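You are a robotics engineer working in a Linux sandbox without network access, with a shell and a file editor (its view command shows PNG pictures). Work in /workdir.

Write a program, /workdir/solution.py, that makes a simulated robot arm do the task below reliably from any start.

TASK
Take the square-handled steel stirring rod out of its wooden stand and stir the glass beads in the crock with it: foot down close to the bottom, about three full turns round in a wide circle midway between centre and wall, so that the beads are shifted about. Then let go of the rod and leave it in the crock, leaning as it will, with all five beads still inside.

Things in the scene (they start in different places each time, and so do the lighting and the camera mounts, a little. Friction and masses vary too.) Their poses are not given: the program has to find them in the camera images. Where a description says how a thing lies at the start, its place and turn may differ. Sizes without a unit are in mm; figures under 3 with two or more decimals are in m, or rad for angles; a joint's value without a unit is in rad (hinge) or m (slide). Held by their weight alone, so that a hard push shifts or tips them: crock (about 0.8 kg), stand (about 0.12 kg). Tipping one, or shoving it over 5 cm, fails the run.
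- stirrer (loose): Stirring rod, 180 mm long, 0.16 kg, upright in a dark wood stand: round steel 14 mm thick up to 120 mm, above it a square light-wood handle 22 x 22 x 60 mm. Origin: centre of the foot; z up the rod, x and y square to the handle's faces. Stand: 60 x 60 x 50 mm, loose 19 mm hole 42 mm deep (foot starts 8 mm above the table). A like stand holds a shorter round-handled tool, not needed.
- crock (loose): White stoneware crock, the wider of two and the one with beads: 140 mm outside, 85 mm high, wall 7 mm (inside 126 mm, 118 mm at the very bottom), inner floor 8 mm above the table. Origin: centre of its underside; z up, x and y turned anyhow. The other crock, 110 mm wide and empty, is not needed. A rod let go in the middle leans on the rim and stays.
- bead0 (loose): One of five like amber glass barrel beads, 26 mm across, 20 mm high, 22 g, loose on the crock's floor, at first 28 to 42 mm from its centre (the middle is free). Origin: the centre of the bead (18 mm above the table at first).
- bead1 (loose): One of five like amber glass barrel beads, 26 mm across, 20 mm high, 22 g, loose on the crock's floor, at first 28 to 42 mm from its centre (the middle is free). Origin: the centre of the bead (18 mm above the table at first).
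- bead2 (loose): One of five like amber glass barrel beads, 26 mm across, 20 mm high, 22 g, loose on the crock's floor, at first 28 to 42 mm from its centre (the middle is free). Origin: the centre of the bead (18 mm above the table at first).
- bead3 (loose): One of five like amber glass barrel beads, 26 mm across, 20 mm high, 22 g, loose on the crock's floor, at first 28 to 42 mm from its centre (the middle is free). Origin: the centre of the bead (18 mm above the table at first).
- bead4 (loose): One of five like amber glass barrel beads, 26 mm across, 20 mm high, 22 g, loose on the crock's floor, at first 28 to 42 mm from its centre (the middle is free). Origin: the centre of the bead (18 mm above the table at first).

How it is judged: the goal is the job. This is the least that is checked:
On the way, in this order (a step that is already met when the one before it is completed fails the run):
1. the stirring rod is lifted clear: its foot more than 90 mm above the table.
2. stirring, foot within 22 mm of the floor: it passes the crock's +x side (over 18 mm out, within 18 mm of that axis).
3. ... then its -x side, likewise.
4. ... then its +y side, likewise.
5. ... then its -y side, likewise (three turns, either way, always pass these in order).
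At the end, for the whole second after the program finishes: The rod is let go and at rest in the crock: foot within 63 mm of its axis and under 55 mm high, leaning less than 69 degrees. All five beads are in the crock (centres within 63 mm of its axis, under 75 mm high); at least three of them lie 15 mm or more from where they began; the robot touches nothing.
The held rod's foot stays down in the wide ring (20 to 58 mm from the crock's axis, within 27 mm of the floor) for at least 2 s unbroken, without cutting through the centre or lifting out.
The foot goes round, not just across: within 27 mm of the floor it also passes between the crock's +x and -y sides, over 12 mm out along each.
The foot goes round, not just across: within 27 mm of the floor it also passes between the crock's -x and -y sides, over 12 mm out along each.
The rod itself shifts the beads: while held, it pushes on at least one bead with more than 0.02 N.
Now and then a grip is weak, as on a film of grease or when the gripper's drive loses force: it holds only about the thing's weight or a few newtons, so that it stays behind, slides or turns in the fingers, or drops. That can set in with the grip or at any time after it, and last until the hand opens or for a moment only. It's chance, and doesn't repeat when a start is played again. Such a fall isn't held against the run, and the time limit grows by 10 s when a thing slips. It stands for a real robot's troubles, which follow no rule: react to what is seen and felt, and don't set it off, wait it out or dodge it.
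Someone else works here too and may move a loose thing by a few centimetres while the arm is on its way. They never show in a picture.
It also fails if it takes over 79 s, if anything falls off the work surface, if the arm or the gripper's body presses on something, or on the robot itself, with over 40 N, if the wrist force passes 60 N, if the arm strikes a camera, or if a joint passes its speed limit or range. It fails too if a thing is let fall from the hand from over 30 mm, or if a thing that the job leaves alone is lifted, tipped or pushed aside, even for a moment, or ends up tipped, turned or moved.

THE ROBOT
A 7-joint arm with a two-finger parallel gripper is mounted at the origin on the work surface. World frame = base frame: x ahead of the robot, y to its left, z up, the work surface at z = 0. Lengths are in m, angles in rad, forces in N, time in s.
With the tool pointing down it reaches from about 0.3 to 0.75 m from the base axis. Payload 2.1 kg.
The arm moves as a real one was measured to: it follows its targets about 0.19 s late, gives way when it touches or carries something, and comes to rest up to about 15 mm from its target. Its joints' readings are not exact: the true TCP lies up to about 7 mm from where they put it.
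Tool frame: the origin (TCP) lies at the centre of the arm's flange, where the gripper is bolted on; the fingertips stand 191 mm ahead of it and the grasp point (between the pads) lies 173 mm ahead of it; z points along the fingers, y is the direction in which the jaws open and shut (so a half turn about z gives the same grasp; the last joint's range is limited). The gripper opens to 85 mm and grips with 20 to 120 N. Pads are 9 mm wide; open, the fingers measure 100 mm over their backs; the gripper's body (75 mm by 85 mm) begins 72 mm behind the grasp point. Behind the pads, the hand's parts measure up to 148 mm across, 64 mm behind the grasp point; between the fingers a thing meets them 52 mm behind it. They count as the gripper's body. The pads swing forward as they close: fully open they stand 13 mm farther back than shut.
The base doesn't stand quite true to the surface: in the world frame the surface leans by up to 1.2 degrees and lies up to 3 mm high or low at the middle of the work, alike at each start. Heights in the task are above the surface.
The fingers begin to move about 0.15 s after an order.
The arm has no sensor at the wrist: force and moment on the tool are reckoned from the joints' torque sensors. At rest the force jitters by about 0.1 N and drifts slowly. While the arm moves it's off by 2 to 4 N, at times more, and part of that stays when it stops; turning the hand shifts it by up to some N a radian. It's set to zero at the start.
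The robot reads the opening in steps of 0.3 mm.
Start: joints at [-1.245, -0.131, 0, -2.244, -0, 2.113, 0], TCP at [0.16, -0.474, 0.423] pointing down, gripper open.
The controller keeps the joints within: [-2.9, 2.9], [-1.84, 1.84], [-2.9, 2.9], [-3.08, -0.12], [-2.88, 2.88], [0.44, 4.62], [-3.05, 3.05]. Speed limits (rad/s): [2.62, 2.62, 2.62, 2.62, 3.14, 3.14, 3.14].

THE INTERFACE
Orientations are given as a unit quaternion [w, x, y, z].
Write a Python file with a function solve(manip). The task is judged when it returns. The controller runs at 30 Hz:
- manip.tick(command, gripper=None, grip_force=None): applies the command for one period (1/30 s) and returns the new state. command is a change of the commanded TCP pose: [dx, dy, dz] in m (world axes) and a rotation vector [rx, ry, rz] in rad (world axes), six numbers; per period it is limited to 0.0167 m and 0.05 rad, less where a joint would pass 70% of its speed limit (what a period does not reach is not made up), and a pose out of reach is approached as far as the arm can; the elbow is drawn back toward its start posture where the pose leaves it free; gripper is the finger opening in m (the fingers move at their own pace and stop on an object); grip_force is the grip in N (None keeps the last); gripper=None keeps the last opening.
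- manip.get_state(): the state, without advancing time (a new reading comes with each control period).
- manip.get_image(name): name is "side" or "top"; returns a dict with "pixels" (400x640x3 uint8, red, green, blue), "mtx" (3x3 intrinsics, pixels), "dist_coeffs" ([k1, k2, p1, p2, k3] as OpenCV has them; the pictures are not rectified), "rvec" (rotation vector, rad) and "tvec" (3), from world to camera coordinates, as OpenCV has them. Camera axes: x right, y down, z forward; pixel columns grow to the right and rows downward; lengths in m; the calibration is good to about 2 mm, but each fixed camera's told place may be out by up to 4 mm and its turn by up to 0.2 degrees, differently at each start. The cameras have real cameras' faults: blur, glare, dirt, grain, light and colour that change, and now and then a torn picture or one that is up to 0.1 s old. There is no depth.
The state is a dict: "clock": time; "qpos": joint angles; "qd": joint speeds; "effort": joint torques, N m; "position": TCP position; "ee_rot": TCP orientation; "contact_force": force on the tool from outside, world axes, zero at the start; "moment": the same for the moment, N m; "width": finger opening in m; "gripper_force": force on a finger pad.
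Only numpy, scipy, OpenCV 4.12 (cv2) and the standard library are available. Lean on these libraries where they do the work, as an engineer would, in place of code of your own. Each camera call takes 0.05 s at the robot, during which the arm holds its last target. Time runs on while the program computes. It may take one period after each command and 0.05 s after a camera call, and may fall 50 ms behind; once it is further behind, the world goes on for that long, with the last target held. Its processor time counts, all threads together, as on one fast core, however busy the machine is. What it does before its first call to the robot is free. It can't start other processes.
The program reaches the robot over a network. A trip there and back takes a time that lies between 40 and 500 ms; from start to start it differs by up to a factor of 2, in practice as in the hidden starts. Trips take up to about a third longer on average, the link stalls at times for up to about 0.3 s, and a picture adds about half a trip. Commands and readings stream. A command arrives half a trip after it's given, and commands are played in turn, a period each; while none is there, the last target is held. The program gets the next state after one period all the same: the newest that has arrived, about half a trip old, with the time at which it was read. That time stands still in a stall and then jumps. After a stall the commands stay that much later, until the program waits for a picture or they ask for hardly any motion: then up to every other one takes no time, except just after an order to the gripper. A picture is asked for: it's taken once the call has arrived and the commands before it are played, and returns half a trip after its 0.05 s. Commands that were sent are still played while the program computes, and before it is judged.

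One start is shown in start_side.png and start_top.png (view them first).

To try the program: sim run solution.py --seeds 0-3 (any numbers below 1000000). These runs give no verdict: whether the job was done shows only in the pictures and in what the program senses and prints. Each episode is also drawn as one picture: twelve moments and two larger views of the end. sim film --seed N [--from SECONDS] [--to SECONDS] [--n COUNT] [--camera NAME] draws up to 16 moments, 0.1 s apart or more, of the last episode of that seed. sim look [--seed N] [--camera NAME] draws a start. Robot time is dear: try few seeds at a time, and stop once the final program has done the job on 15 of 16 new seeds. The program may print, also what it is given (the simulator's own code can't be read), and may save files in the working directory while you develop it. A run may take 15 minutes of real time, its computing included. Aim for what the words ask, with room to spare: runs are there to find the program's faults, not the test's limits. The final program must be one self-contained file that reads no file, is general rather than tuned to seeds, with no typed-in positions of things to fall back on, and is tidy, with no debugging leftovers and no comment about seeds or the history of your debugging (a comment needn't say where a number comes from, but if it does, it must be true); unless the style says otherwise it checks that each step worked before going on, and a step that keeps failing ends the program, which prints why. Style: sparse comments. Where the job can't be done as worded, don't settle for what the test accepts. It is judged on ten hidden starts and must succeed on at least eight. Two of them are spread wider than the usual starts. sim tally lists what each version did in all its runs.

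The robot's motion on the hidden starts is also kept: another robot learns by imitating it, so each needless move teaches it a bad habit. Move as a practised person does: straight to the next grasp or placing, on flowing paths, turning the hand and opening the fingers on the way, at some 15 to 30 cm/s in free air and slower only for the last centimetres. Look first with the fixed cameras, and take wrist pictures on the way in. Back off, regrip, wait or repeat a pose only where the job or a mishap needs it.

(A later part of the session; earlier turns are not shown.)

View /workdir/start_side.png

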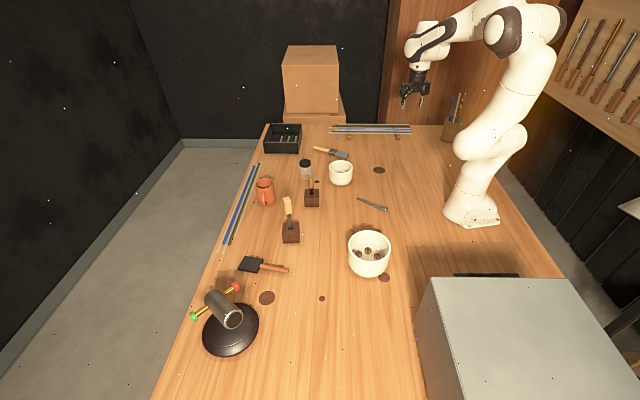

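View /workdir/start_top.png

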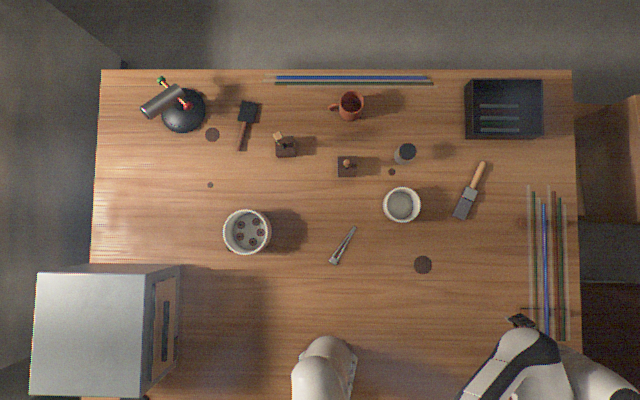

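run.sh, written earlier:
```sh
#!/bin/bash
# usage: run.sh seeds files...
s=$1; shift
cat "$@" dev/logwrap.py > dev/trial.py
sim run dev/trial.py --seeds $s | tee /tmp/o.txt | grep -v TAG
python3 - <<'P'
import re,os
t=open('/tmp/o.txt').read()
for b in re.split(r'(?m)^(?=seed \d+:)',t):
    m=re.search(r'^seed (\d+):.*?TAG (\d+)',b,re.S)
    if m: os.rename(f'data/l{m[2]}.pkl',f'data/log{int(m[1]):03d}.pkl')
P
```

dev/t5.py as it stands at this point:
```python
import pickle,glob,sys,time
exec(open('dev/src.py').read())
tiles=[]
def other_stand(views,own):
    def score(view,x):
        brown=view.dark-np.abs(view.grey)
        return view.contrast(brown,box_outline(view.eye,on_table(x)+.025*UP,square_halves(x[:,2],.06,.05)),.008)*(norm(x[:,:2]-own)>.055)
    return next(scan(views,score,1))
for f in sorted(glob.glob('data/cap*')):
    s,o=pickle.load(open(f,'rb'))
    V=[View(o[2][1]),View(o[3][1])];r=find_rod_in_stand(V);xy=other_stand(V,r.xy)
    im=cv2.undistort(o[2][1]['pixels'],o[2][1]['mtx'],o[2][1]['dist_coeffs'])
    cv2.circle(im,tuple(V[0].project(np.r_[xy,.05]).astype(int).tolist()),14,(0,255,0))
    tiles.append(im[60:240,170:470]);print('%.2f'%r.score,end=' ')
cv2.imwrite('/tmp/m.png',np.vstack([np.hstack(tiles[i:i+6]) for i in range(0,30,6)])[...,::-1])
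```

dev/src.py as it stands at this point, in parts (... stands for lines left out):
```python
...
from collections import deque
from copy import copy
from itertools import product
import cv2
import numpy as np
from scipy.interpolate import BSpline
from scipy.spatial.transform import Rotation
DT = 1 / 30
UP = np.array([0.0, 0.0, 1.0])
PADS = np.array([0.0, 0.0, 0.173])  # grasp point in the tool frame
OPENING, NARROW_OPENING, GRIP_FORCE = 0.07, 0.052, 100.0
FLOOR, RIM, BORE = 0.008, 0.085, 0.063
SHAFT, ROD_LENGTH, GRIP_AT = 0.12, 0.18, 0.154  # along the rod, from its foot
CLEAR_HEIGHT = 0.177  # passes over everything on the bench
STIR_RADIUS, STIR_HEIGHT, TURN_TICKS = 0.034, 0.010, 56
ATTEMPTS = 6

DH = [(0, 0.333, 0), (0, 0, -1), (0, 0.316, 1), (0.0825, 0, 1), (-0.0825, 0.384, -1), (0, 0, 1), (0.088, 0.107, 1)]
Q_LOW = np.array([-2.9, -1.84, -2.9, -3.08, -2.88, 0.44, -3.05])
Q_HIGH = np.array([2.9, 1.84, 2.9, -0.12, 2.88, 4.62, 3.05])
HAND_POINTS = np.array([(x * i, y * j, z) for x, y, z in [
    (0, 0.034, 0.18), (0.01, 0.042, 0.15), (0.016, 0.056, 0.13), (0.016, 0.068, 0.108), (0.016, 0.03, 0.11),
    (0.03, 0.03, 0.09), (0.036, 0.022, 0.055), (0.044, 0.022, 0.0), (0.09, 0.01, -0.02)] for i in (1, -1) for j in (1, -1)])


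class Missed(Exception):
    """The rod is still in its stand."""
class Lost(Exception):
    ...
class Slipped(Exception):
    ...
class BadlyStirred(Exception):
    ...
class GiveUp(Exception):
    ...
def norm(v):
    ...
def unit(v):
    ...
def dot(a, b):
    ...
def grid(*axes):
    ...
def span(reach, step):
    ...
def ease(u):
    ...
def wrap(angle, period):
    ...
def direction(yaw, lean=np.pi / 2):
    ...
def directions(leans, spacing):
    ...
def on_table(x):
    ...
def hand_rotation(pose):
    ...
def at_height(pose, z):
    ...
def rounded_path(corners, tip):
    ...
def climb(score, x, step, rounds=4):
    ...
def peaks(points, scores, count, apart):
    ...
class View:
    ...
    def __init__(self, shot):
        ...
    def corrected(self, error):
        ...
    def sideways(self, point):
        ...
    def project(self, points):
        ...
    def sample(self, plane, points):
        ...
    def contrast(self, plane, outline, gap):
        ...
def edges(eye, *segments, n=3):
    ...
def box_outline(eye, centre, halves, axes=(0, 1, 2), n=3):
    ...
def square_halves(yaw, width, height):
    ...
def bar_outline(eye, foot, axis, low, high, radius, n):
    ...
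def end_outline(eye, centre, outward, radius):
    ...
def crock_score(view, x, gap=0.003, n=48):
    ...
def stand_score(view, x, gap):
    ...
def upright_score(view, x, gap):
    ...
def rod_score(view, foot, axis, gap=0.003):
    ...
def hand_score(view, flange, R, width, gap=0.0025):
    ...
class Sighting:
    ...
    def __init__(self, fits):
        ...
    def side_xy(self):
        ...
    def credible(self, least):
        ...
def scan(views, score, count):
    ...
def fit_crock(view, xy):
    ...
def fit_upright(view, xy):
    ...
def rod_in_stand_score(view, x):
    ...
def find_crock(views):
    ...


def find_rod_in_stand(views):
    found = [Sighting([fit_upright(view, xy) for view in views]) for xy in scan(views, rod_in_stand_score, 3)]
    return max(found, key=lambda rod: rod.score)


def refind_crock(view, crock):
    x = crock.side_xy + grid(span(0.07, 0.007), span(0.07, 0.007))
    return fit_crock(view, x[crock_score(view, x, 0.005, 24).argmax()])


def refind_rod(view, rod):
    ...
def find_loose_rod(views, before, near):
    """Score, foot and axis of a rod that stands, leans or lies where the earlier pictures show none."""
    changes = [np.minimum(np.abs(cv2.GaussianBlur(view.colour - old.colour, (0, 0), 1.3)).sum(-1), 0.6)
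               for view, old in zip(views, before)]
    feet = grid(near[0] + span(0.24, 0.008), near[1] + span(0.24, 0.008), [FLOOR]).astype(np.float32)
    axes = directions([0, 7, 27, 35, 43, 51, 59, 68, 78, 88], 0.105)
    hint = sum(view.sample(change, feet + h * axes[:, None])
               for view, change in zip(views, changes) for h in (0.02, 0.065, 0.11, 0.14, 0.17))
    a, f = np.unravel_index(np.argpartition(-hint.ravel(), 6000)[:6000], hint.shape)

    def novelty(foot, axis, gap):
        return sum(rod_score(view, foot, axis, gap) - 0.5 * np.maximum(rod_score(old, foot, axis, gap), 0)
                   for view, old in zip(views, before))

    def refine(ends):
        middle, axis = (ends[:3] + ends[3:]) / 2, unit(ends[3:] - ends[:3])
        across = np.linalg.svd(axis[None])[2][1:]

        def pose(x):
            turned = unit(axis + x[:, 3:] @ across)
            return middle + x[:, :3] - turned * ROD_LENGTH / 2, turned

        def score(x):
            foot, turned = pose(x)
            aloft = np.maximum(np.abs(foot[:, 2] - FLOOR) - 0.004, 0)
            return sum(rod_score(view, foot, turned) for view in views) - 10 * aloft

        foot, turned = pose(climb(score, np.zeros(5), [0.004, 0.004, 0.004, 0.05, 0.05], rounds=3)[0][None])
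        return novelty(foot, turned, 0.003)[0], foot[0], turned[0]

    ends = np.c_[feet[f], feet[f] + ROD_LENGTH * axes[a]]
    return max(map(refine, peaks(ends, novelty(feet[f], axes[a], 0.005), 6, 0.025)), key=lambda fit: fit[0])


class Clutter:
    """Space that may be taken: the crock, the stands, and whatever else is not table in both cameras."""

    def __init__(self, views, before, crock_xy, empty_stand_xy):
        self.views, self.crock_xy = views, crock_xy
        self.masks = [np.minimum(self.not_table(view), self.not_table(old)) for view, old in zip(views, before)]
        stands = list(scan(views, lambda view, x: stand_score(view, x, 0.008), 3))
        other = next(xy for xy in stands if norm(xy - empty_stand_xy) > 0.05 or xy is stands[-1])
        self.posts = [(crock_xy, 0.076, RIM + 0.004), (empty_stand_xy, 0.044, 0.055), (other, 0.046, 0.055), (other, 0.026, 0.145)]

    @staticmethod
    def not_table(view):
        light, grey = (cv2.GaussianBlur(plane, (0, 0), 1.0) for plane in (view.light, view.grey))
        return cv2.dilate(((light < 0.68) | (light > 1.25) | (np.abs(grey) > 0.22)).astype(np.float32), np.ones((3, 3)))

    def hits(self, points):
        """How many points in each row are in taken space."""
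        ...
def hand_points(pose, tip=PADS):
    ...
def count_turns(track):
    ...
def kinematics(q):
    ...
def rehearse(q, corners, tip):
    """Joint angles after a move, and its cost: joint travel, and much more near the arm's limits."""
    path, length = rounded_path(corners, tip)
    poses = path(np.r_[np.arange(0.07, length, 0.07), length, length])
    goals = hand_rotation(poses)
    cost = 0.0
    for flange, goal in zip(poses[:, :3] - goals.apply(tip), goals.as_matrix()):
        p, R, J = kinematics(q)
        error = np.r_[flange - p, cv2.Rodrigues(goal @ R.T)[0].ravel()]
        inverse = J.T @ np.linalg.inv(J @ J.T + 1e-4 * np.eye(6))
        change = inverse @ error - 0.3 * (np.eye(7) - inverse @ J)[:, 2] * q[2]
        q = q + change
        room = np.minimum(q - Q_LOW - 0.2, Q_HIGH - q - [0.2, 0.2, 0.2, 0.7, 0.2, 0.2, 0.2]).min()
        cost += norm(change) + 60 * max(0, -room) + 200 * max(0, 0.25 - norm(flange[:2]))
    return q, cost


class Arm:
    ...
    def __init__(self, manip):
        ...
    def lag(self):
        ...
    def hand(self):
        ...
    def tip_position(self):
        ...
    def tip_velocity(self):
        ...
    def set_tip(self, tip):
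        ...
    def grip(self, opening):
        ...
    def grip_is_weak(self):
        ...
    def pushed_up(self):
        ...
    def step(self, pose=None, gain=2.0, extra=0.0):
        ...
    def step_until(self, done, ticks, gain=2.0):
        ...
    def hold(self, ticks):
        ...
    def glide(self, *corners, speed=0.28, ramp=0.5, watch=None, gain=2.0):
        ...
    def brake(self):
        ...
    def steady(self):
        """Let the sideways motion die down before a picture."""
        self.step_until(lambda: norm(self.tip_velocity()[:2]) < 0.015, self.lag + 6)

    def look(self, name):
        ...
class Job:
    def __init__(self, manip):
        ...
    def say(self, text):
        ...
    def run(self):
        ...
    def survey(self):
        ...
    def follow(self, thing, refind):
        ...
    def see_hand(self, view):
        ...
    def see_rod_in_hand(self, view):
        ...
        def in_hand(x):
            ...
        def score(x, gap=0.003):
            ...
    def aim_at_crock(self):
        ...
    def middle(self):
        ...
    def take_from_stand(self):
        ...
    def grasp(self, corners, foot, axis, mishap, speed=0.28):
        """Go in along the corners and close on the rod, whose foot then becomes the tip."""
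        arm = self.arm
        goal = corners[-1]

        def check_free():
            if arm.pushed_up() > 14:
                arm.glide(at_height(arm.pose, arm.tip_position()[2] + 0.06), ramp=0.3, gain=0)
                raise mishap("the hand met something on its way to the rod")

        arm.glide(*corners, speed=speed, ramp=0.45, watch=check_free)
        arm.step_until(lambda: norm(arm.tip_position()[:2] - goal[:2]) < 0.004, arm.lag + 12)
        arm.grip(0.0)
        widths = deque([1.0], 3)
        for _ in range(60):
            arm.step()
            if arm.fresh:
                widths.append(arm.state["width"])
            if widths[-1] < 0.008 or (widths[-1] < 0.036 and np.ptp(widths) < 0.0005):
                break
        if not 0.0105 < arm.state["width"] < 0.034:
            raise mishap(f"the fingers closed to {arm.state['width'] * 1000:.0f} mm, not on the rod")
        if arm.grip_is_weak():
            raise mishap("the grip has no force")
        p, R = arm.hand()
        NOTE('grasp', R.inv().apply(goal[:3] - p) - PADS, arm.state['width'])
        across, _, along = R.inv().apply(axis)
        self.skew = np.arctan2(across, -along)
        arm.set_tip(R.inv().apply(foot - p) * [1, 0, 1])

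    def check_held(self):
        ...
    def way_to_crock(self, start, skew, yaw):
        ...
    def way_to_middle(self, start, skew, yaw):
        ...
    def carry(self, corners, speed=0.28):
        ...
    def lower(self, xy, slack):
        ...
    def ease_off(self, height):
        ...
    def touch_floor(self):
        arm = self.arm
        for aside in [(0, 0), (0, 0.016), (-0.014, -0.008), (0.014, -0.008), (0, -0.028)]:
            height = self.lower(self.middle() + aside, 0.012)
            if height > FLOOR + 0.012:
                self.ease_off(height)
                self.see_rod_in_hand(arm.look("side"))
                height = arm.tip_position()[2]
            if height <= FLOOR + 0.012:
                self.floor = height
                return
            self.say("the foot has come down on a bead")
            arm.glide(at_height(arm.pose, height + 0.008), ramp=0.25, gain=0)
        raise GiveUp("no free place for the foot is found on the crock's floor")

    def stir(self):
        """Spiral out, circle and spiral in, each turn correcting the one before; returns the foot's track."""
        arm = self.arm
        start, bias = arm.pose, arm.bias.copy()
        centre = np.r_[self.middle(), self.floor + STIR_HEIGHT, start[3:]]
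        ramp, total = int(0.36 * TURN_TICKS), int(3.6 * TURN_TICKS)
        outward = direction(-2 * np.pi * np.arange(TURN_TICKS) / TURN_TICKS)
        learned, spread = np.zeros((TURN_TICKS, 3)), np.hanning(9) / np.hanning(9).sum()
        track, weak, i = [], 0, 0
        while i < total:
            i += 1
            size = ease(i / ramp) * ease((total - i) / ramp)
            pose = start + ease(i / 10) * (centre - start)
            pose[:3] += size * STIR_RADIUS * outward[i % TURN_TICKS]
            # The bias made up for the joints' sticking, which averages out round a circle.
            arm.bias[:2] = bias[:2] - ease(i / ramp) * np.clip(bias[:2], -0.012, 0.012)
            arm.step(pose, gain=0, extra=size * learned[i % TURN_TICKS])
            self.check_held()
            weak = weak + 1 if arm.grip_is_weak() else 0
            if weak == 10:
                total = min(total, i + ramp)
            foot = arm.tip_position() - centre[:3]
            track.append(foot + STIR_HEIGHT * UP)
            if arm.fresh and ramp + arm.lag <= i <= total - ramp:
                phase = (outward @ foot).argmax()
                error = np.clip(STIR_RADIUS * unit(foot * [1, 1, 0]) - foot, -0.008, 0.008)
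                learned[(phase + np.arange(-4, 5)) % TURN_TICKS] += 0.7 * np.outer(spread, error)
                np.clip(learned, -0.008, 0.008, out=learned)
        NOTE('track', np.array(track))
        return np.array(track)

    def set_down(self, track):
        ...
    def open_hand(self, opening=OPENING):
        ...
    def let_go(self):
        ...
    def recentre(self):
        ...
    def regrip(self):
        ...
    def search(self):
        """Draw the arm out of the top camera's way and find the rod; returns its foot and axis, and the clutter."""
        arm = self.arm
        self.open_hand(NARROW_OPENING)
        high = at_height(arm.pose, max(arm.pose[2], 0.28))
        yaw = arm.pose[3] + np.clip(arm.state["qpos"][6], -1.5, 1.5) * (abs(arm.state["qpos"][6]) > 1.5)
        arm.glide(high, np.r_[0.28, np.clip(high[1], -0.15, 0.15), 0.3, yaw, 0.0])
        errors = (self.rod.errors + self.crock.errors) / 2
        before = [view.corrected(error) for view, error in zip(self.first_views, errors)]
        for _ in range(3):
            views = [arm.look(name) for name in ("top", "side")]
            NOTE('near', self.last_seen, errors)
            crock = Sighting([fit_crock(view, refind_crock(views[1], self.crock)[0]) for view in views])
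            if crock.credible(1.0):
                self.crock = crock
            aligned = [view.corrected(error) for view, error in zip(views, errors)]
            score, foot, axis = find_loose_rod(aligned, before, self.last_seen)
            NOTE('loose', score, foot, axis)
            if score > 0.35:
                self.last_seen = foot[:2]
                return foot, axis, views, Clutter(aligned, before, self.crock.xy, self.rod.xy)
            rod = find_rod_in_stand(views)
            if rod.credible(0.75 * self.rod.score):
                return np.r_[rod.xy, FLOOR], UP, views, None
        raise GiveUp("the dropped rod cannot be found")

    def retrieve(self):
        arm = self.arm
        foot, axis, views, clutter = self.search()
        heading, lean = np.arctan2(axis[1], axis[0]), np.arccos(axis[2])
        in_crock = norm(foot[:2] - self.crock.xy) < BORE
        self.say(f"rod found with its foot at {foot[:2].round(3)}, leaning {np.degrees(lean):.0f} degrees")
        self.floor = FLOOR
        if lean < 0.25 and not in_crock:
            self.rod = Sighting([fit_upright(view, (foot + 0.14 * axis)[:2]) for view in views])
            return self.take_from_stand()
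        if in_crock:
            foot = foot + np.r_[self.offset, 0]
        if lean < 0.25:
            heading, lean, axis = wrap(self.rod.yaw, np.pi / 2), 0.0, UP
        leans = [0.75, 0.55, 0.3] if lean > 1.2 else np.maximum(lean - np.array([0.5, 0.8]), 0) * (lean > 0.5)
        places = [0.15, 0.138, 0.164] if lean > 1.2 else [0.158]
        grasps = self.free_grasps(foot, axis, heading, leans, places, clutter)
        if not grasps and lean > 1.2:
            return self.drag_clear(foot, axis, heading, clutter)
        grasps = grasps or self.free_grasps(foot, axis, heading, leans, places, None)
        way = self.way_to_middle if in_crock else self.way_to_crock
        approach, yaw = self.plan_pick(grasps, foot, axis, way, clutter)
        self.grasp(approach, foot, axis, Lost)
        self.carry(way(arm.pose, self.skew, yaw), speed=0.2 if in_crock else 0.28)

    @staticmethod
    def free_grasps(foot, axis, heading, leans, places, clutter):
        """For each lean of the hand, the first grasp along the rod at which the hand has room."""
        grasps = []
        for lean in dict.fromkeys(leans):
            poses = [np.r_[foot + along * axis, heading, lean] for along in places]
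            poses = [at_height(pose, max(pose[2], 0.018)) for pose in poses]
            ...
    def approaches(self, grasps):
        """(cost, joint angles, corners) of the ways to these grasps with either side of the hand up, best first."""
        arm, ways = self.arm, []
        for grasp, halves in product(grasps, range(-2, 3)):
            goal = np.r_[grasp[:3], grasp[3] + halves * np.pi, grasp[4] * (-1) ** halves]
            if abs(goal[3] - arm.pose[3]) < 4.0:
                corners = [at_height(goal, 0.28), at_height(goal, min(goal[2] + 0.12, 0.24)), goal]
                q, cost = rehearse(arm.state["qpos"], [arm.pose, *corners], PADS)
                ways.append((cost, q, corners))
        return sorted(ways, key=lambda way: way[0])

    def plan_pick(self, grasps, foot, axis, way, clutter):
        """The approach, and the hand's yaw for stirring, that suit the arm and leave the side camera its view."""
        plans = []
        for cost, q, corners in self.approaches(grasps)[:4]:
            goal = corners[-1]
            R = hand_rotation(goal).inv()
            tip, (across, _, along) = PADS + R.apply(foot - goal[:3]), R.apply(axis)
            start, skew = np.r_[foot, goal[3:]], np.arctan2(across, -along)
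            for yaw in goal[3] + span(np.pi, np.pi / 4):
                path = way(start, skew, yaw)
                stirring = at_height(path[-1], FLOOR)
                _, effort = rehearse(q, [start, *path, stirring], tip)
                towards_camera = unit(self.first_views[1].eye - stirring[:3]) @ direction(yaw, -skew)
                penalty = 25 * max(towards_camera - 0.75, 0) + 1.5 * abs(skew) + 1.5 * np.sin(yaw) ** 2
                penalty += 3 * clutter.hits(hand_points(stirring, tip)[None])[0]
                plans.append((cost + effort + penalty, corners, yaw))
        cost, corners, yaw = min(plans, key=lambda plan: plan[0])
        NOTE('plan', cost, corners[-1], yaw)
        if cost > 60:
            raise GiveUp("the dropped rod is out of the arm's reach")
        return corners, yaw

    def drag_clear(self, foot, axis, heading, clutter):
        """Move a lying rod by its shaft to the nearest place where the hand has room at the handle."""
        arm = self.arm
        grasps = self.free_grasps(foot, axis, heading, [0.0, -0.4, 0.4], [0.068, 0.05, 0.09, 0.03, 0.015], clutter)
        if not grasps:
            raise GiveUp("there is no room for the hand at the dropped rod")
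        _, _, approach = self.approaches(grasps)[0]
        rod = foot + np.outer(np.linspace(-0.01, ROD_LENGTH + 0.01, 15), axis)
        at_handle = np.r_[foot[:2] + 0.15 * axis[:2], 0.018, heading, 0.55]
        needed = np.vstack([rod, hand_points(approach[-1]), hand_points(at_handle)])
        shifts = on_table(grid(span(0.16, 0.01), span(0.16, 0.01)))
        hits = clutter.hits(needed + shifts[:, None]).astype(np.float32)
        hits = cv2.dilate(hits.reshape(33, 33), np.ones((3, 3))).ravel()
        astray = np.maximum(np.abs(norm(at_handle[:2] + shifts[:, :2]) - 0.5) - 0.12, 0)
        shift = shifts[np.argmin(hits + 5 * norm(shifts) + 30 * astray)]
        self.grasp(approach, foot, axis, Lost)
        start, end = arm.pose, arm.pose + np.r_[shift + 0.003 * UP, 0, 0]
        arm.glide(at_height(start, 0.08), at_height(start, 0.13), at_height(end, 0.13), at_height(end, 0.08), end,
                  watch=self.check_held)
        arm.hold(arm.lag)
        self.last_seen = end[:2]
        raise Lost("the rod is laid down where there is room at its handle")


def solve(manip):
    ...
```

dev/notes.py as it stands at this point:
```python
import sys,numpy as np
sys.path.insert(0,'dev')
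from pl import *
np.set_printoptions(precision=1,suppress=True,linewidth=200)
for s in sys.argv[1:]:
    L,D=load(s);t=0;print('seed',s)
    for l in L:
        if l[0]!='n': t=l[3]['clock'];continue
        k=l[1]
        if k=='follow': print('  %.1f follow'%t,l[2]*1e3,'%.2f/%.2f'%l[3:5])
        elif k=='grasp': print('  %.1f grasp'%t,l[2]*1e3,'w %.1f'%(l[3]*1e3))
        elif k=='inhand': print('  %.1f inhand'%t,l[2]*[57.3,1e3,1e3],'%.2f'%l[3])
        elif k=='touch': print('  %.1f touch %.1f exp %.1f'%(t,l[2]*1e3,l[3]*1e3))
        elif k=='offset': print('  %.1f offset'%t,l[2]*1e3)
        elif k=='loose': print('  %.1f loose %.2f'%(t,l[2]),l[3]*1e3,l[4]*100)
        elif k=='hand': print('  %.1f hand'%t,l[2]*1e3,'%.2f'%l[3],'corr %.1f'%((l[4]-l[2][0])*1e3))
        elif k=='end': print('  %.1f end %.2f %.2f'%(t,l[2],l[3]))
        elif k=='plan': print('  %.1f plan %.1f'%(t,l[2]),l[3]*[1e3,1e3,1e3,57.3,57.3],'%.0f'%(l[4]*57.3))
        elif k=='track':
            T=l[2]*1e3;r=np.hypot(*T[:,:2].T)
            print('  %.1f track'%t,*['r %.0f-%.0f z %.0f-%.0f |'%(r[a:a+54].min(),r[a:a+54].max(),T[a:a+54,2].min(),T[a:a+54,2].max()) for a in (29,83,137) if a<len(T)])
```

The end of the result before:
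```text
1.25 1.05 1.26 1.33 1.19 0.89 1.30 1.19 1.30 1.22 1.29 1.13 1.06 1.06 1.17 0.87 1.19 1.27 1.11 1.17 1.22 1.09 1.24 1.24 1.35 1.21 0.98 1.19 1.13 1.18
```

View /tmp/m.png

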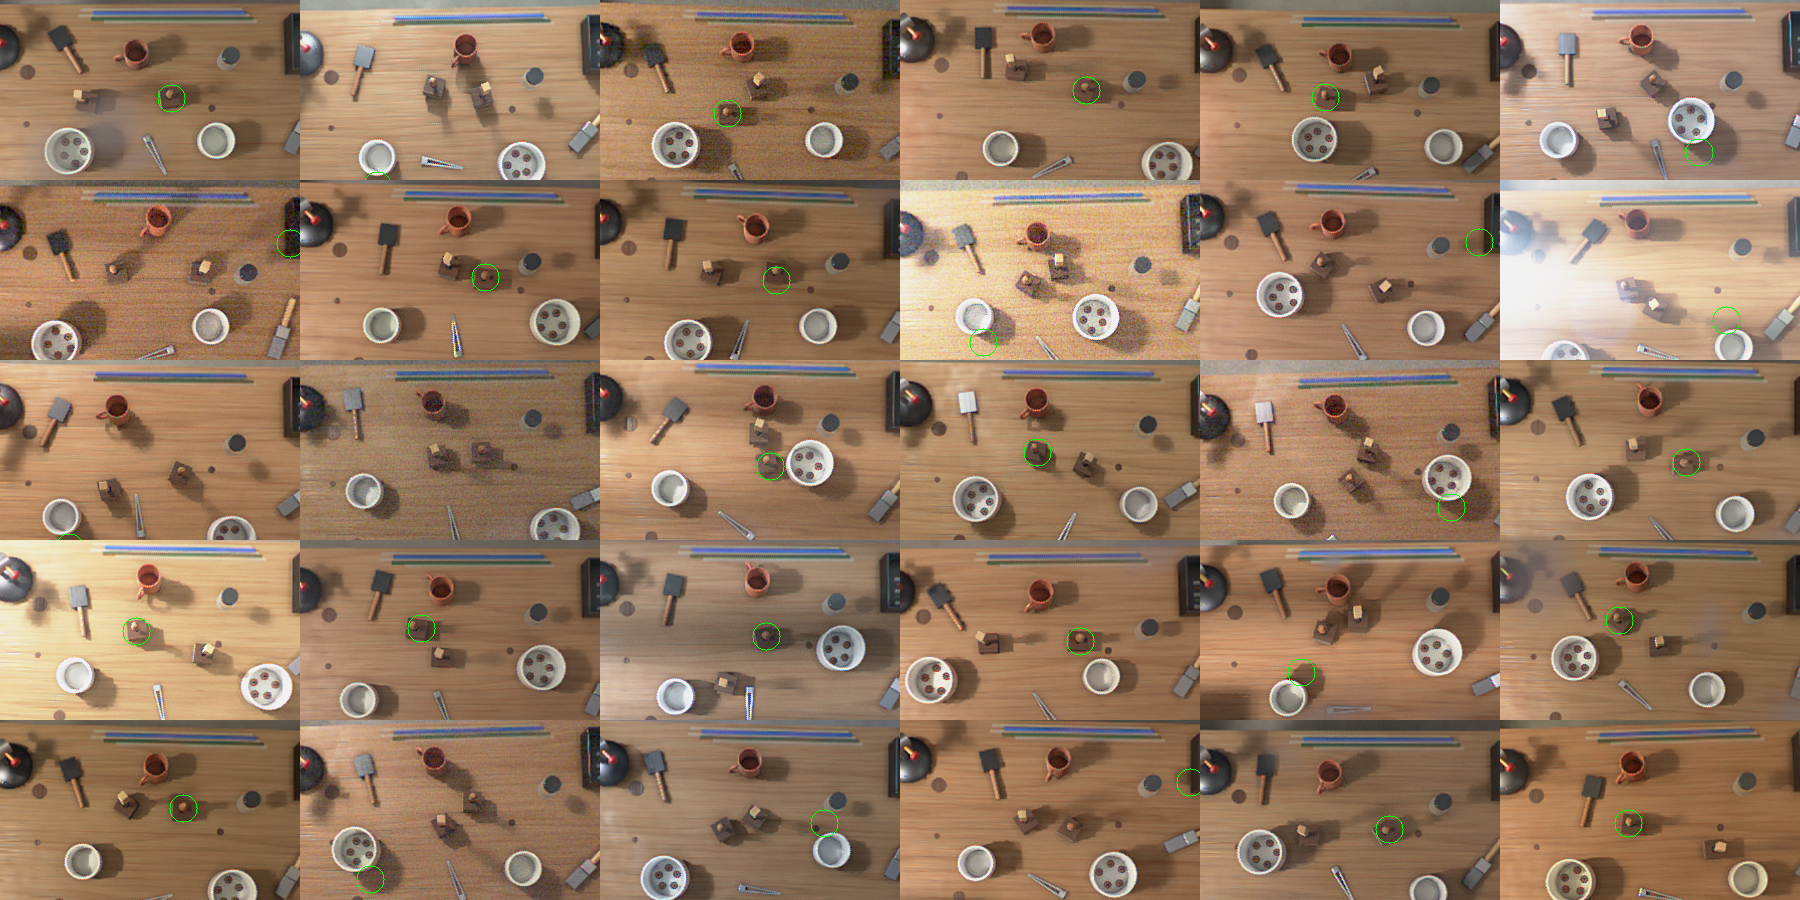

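```bash
cd /workdir; python3 - <<'E'
s=open('dev/t5.py').read()
s=s.replace("brown=view.dark-np.abs(view.grey)","brown=np.clip(1+view.dark-2*np.maximum(view.grey-.3,0),.1,.35)")
open('dev/t5.py','w').write(s)
E
OMP_NUM_THREADS=1 python3 dev/t5.py
```

View /tmp/m.png

```text
1.25 1.05 1.26 1.33 1.19 0.89 1.30 1.19 1.30 1.22 1.29 1.13 1.06 1.06 1.17 0.87 1.19 1.27 1.11 1.17 1.22 1.09 1.24 1.24 1.35 1.21 0.98 1.19 1.13 1.18
```

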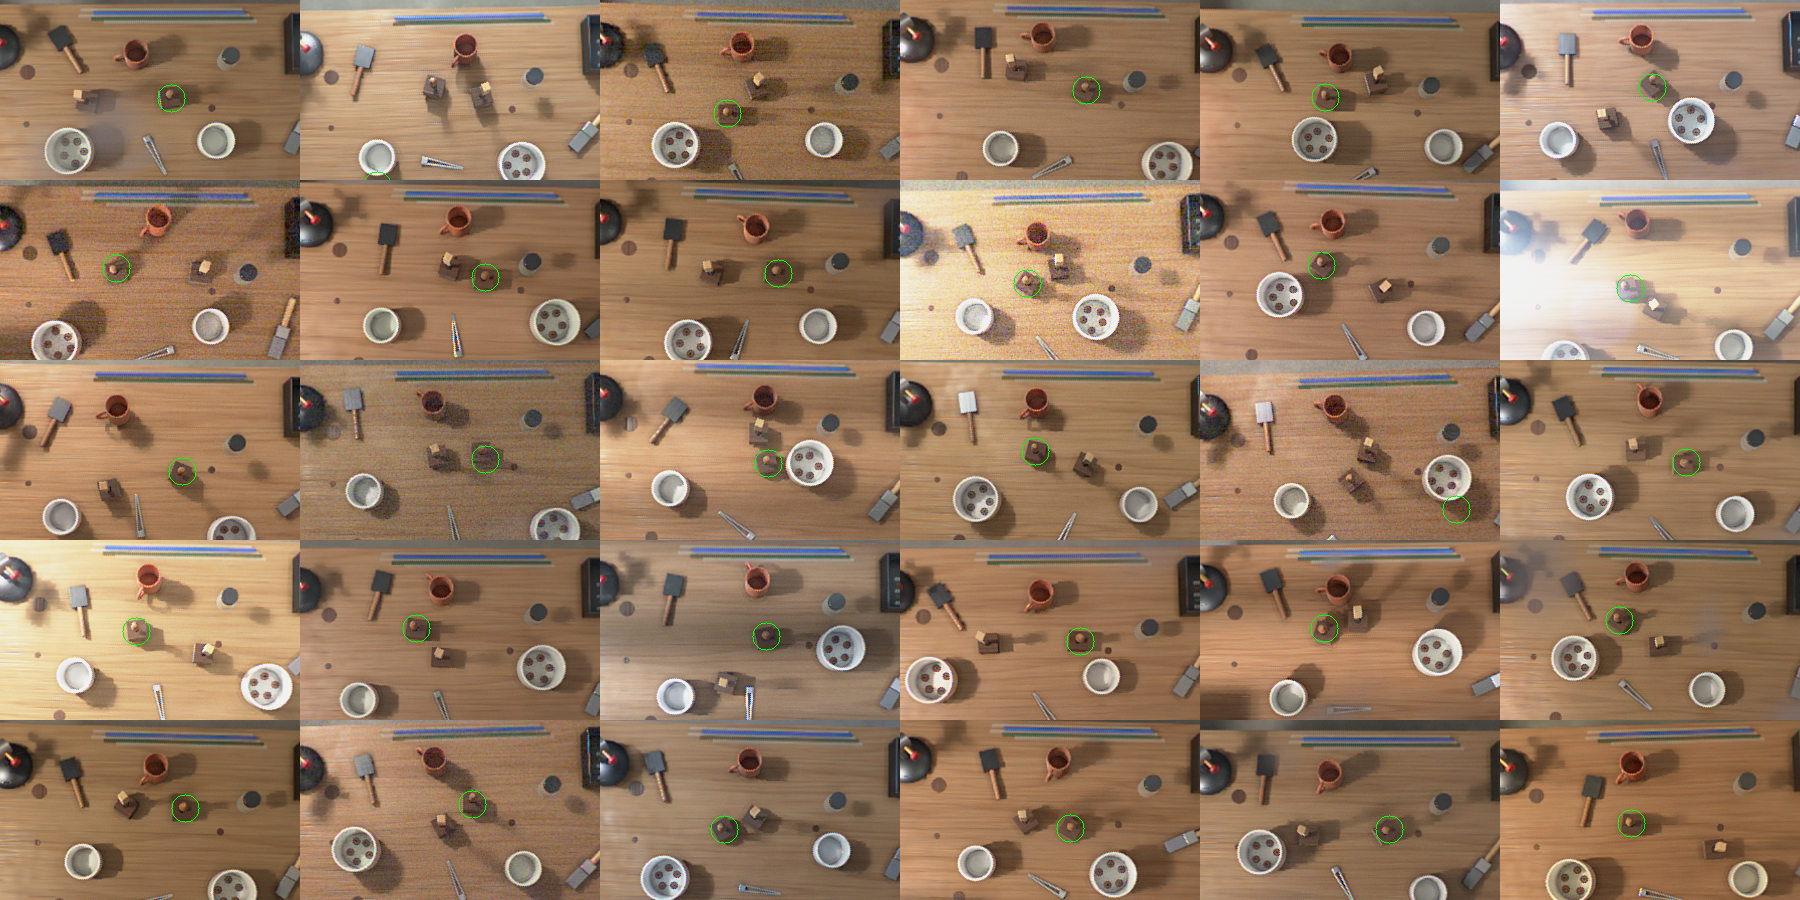

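```bash
cd /workdir; python3 - <<'E'
s=open('dev/src.py').read()
def rep(a,b):
    global s
    assert s.count(a)==1,a
    s=s.replace(a,b)
rep('''        stands = list(scan(views, lambda view, x: stand_score(view, x, 0.008), 3))
        other = next(xy for xy in stands if norm(xy - empty_stand_xy) > 0.05 or xy is stands[-1])
''','''        other = find_other_stand(before, empty_stand_xy)
''')
rep('''def refind_crock(''','''def find_other_stand(views, own_xy):
    def score(view, x):
        brown = np.clip(1 + view.dark - 2 * np.maximum(view.grey - 0.3, 0), 0.1, 0.35)
        block = box_outline(view.eye, on_table(x) + 0.025 * UP, square_halves(x[:, 2], 0.06, 0.05))
        tool = bar_outline(view.eye, on_table(x), UP, 0.055, 0.085, 0.005, 3)
        return (view.contrast(brown, block, 0.008) + view.contrast(view.dark, tool, 0.005)) * (norm(x[:, :2] - own_xy) > 0.055)

    return next(scan(views, score, 1))


def refind_crock(''')
rep('''        room = np.minimum(q - Q_LOW - 0.2, Q_HIGH - q - [0.2, 0.2, 0.2, 0.7, 0.2, 0.2, 0.2]).min()
        cost += norm(change) + 60 * max(0, -room) + 200 * max(0, 0.25 - norm(flange[:2]))
''','''        beyond = np.maximum(Q_LOW - q, q - Q_HIGH).max()
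        cost += norm(change) + 200 * max(0, beyond) + 200 * max(0, 0.25 - norm(flange[:2]))
''')
rep('''Q_LOW = np.array([-2.9, -1.84, -2.9, -3.08, -2.88, 0.44, -3.05])
Q_HIGH = np.array([2.9, 1.84, 2.9, -0.12, 2.88, 4.62, 3.05])
''','''Q_LOW = np.array([-2.6, -1.55, -2.6, -2.76, -2.55, 0.75, -2.75])  # joint ranges to plan within
Q_HIGH = np.array([2.6, 1.55, 2.6, -0.8, 2.55, 4.3, 2.75])
IN_REACH = 20.0  # highest cost of a rehearsed move
''')
rep('''        self.step_until(lambda: norm(self.tip_velocity()[:2]) < 0.015, self.lag + 6)
''','''        self.step_until(lambda: norm(self.tip_velocity()[:2]) < 0.012, self.lag + 6)
        self.make_up()

    def make_up(self):
        """Send again whatever the controller has cut from earlier commands at a joint's limits."""
        def shortfall():
            (p, R), (flange, turn) = self.hand(), self.wanted[-self.lag]
            return flange + self.bias - p, (turn * R.inv()).as_rotvec()

        def large():
            shift, turn = shortfall()
            return norm(shift) > 0.025 or norm(turn) > 0.07

        if large():
            self.hold(self.lag)
        if large():
            (shift, turn), bias = shortfall(), self.bias
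            NOTE('makeup', shift, turn)
            for share in np.diff(ease(np.linspace(0, 1, 21))):
                self.sent = self.sent[0] - share * shift, Rotation.from_rotvec(-share * turn) * self.sent[1]
                self.bias = self.bias - share * bias
                self.step(gain=0)
            self.hold(self.lag)
''')
rep('''        arm.step_until(lambda: norm(arm.tip_position()[:2] - goal[:2]) < 0.004, arm.lag + 12)
''','''        arm.step_until(lambda: norm(arm.tip_position()[:2] - goal[:2]) < 0.004, arm.lag + 12)
        arm.make_up()
''')
rep("height = self.lower(self.middle() + aside, 0.012)","height = self.lower(self.middle() + aside, 0.012 + 0.01 * abs(self.skew))")
rep('''            weak = weak + 1 if arm.grip_is_weak() else 0
            if weak == 10:
                total = min(total, i + ramp)
            foot = arm.tip_position() - centre[:3]
''','''            weak = weak + 1 if arm.grip_is_weak() else 0
            foot = arm.tip_position() - centre[:3]
            if weak == 10 or norm(foot) > 0.052:
                total = min(total, i + ramp)
''')
rep('''        errors = (self.rod.errors''','''        arm.make_up()
        errors = (self.rod.errors''')
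a=s.index('        grasps = self.free_grasps(foot, axis, heading, leans, places, clutter)');b=s.index('    @staticmethod\n    def free_grasps')
s=s[:a]+'''        way = self.way_to_middle if in_crock else self.way_to_crock
        plan = self.plan_pick(self.free_grasps(foot, axis, heading, leans, places, clutter), foot, axis, way, clutter)
        if not plan and lean > 1.2:
            return self.move_clear(foot, axis, heading, clutter)
        plan = plan or self.plan_pick(self.free_grasps(foot, axis, heading, leans, places, None), foot, axis, way, clutter)
        if not plan:
            raise GiveUp("the dropped rod is out of the arm's reach")
        approach, yaw = plan
        self.grasp(approach, foot, axis, Lost)
        self.carry(way(arm.pose, self.skew, yaw), speed=0.2 if in_crock else 0.28)

'''+s[b:]
rep("        return sorted(ways, key=lambda way: way[0])","        return sorted((way for way in ways if way[0] < IN_REACH), key=lambda way: way[0])")
rep('''                plans.append((cost + effort + penalty, corners, yaw))
        cost, corners, yaw = min(plans, key=lambda plan: plan[0])
        NOTE('plan', cost, corners[-1], yaw)
        if cost > 60:
            raise GiveUp("the dropped rod is out of the arm's reach")
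        return corners, yaw
''','''                if effort < IN_REACH:
                    plans.append((cost + effort + penalty, corners, yaw))
        if plans: c = min(plans, key=lambda plan: plan[0]); NOTE('plan', c[0], c[1][-1], c[2])
        return min(plans, key=lambda plan: plan[0])[1:] if plans else None
''')
a=s.index('    def drag_clear');b=s.index('def solve')
s=s[:a]+'''    def move_clear(self, foot, axis, heading, clutter):
        """Move a lying rod by its shaft to where the hand has room at the handle and the arm reaches it well."""
        arm = self.arm
        ways = self.approaches(self.free_grasps(foot, axis, heading, [0.0, -0.4, 0.4], [0.068, 0.05, 0.09, 0.03, 0.015], clutter))
        if not ways:
            raise GiveUp("the hand cannot get at the dropped rod")
        _, q, approach = ways[0]
        grasp, shifts, options = approach[-1], on_table(grid(span(0.2, 0.01), span(0.2, 0.01))), []
        for turn in span(np.pi / 2, np.pi / 6):
            along = direction(heading + turn)
            rod = np.r_[grasp[:2], FLOOR] + np.outer(np.linspace(-0.01, ROD_LENGTH + 0.01, 15) - (grasp[:3] - foot) @ axis, along)
            at_handle = np.r_[rod[11, :2], 0.018, heading + turn, 0.55]
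            laid = grasp + [0, 0, 0.002, turn, 0]
            hits = clutter.hits(np.vstack([rod, hand_points(laid), hand_points(at_handle)]) + shifts[:, None])
            hits = cv2.dilate(hits.reshape(41, 41), np.ones((3, 3))).ravel()
            wrist = at_handle[:2] + 0.15 * along[:2] + shifts[:, :2]
            astray = np.maximum(np.abs(norm(wrist) - 0.58) - 0.1, 0) + np.maximum(np.abs(wrist[:, 1]) - 0.35, 0)
            costs = 2 * hits + 5 * norm(shifts) + 60 * astray
            laid[:3] += shifts[costs.argmin()]
            options.append((costs.min() + rehearse(q, [grasp, laid], PADS)[1], laid))
        laid = min(options, key=lambda option: option[0])[1]
        NOTE('plan', min(o[0] for o in options), grasp, laid[3])
        self.grasp(approach, foot, axis, Lost)
        arm.set_tip(PADS)
        arm.glide(*[at_height(pose, z) for pose, z in ((grasp, 0.1), (grasp, CLEAR_HEIGHT), (laid, CLEAR_HEIGHT), (laid, 0.1))],
                  laid, watch=self.check_held)
        arm.step_until(lambda: norm(arm.tip_velocity()) < 0.01, arm.lag + 6)
        self.last_seen = laid[:2]
        raise Lost("the rod is laid down where there is room at its handle")


'''+s[b:]
open('dev/src.py','w').write(s)
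s=open('dev/notes.py').read()
s=s.replace("        elif k=='track':","        elif k=='makeup': print('  %.1f makeup'%t,l[2]*1e3,l[3]*57.3)\n        elif k=='track':")
open('dev/notes.py','w').write(s)
s=open('dev/t5.py').read()
open('dev/t5.py','w').write(s.replace('xy=other_stand(','xy=find_other_stand('))
E
OMP_NUM_THREADS=1 python3 dev/t5.py; dev/run.sh 7 dev/src.py dev/at.py dev/h_drop.py | grep -v -e printed;dev/run.sh 10-12 dev/src.py dev/at.py dev/h_drop.py | grep -v -e printed; python3 dev/notes.py 7 10 11 12
```

View /tmp/m.png

```text
1.25 1.05 1.26 1.33 1.19 0.89 1.30 1.19 1.30 1.22 1.29 1.13 1.06 1.06 1.17 0.87 1.19 1.27 1.11 1.17 1.22 1.09 1.24 1.24 1.35 1.21 0.98 1.19 1.13 1.18 seed 7: ran (32.45 s, 1.04 s of it while the program computed)
  peaks (forces smoothed over 0.04 s; joint_speed as a share of its limit): {'wrist_N': 37.7, 'joint_speed': 0.55}
      0.3 s  rod at [0.662 0.034], crock at [ 0.496 -0.301]
    INJECT drop 38 6.9
      7.7 s  the rod has left the fingers
      9.9 s  rod found with its foot at [ 0.623 -0.159], leaning 91 degrees
     19.8 s  the foot has come down on a bead
     29.7 s  stirred 3.1 turns; the crock moved 8 mm
     31.1 s  the rod is left standing in the crock
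seed 7 drawn, picture: /workdir/pics/film_49_7.png
1 run
seed 10: ran (44.93 s, 4.61 s of it while the program computed)
  peaks (forces smoothed over 0.04 s; joint_speed as a share of its limit): {'wrist_N': 24.02, 'joint_speed': 0.39}
      0.2 s  rod at [ 0.573 -0.097], crock at [0.547 0.222]
    INJECT drop 43 6.2917
      7.1 s  the rod has left the fingers
      9.3 s  rod found with its foot at [0.564 0.049], leaning 89 degrees
     13.8 s  the fingers closed to 7 mm, not on the rod
     16.8 s  rod found with its foot at [0.569 0.048], leaning 89 degrees
     21.4 s  the fingers closed to 7 mm, not on the rod
     24.4 s  rod found with its foot at [0.574 0.044], leaning 88 degrees
     29.1 s  the fingers closed to 7 mm, not on the rod
     32.1 s  rod found with its foot at [0.58  0.042], leaning 89 degrees
     36.4 s  the fingers closed to 7 mm, not on the rod
     39.3 s  rod found with its foot at [0.583 0.041], leaning 90 degrees
     43.6 s  the fingers closed to 7 mm, not on the rod
    Gave up: 6 attempts failed; in the last, the fingers closed to 7 mm, not on the rod
seed 11: ran (29.38 s, 1.07 s of it while the program computed)
  peaks (forces smoothed over 0.04 s; joint_speed as a share of its limit): {'wrist_N': 8.8, 'joint_speed': 0.43}
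      0.2 s  rod at [0.54 0.01], crock at [0.369 0.289]
    INJECT drop 37 6.3167
      7.1 s  the rod has left the fingers
      8.9 s  rod found with its foot at [0.498 0.115], leaning 89 degrees
     26.7 s  stirred 3.2 turns; the crock moved 4 mm
     28.0 s  the rod is left standing in the crock
seed 12: ran (41.04 s, 4.89 s of it while the program computed)
  peaks (forces smoothed over 0.04 s; joint_speed as a share of its limit): {'wrist_N': 29.37, 'joint_speed': 0.39}
      0.3 s  rod at [0.532 0.136], crock at [ 0.379 -0.251]
    INJECT drop 45 6.9
      7.7 s  the rod has left the fingers
      9.4 s  rod found with its foot at [ 0.49 -0.03], leaning 83 degrees
     13.1 s  the fingers closed to 8 mm, not on the rod
     15.6 s  rod found with its foot at [ 0.496 -0.036], leaning 83 degrees
     19.5 s  the fingers closed to 8 mm, not on the rod
     22.1 s  rod found with its foot at [ 0.503 -0.044], leaning 83 degrees
     26.1 s  the fingers closed to 8 mm, not on the rod
     28.6 s  rod found with its foot at [ 0.512 -0.049], leaning 83 degrees
     33.0 s  the fingers closed to 8 mm, not on the rod
     35.6 s  rod found with its foot at [ 0.52  -0.055], leaning 85 degrees
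     39.7 s  the fingers closed to 8 mm, not on the rod
    Gave up: 6 attempts failed; in the last, the fingers closed to 8 mm, not on the rod
seed 10 drawn, picture: /workdir/pics/film_52_10.png
seed 11 drawn, picture: /workdir/pics/film_52_11.png
seed 12 drawn, picture: /workdir/pics/film_52_12.png
3 run
seed 7
  4.3 follow [0. 0.] 0.60/0.60
  4.3 hand [2. 4.] 0.41 corr -3.9
  5.8 grasp [-2.1  1.6 -0.8] w 21.1
  9.9 loose 1.38 [ 622.8 -159.3   11.7] [-98.   19.8  -2.2]
  9.9 plan 10.5 [ 475.8 -129.6   18.   -11.4  -17.2] -146
  14.0 grasp [-5.7 -3.7  5. ] w 18.1
  18.5 follow [0.  0.5] 0.83/0.92
  18.5 inhand [3.6 9.  9. ] 0.49
  18.5 offset [ 2.6 -0. ]
  19.5 touch 23.6 exp 8.0
  19.8 inhand [3.9 9.  8. ] 0.43
  21.1 touch 23.5 exp 8.0
  21.4 inhand [4.3 6.  7.5] 0.43
  28.1 track r 30-39 z 3-20 | r 29-37 z 6-14 | r 31-35 z 9-12 |
  29.4 touch 17.1 exp 19.0
  29.7 follow [ 4.5 -7. ] 0.85/0.92
  29.7 inhand [0.  1.  8.5] 0.47
  31.1 end 0.62 0.62
seed 10
  3.5 follow [ 0.5 -0.5] 0.60/0.62
  3.5 hand [5. 0.] 0.38 corr -5.1
  5.0 grasp [-3.1  0.5 -0.8] w 20.0
  9.3 loose 1.21 [564.5  49.    8.2] [55.7 83.   2.2]
  9.3 plan 1.5 [ 572.8   61.5   18.  -123.9   -0. ] -124
  16.8 loose 1.21 [569.   47.8  11.4] [53.7 84.4  0.9]
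  16.8 plan 1.4 [ 577.1   60.5   18.  -122.5   -0. ] -122
  24.4 loose 1.25 [574.4  44.1   7.3] [50.3 86.4  3.7]
  24.4 plan 1.5 [ 582.    57.1   18.  -120.2   -0. ] -120
  32.1 loose 1.20 [580.4  41.6  11.2] [41.9 90.8  1. ]
  32.1 plan 1.5 [ 586.6   55.2   18.  -114.8   22.9] -115
  39.3 loose 1.15 [583.   41.   11.3] [35.7 93.4 -0.1]
  39.3 plan 1.5 [ 588.4   55.    18.  -110.9   -0. ] -111
seed 11
  3.8 follow [0. 0.] 0.59/0.60
  3.8 hand [-1.  6.] 0.40 corr -1.8
  5.2 grasp [-1.9 -1.6 -0.4] w 20.0
  8.9 loose 1.15 [498.1 114.6   7.1] [28.1 96.   1.2]
  8.9 plan 8.3 [540.3 258.5  18.   73.7  31.5] 164
  13.4 grasp [ 0.5 -3.4  2.5] w 18.1
  17.3 follow [0. 0.] 1.03/1.14
  17.3 inhand [-1.8 -9.  -6. ] 0.58
  17.3 offset [-0.3  0.1]
  19.0 touch 2.3 exp 8.0
  25.7 track r 25-38 z 6-12 | r 28-37 z 8-12 | r 29-36 z 8-11 |
  26.4 touch 2.3 exp 2.3
  26.7 follow [-2.5 -2.5] 0.95/1.14
  26.7 inhand [ -2.1 -10.   -5. ] 0.48
  28.0 end 0.53 0.50
seed 12
  4.1 follow [ 0.  -0.5] 0.53/0.55
  4.1 hand [0. 6.] 0.46 corr -0.6
  5.6 grasp [-2.2 -0.3 -0.2] w 20.0
  9.4 loose 1.31 [489.6 -29.5   3.5] [-75.3 -64.8  11.8]
  9.4 plan 1.9 [438.4 -73.6  18.   40.7  -0. ] 131
  15.6 loose 1.26 [495.8 -35.9   3.7] [-78.1 -61.3  11.6]
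  15.6 plan 2.1 [442.6 -77.6  18.   38.1  -0. ] 68
  22.1 loose 1.25 [502.9 -44.1   4.2] [-81.  -57.4  12.2]
  22.1 plan 2.4 [447.8 -83.2  18.   35.3  -0. ] 95
  28.6 loose 1.29 [511.9 -49.1   4.1] [-83.1 -54.3  12.2]
  28.6 plan 2.2 [455.4 -86.1  18.   33.2  -0. ] 63
  35.6 loose 1.31 [520.4 -55.3   4.5] [-85.2 -51.5   9.6]
  35.6 plan 2.4 [462.4 -90.4  18.   31.2  -0. ] 91
```

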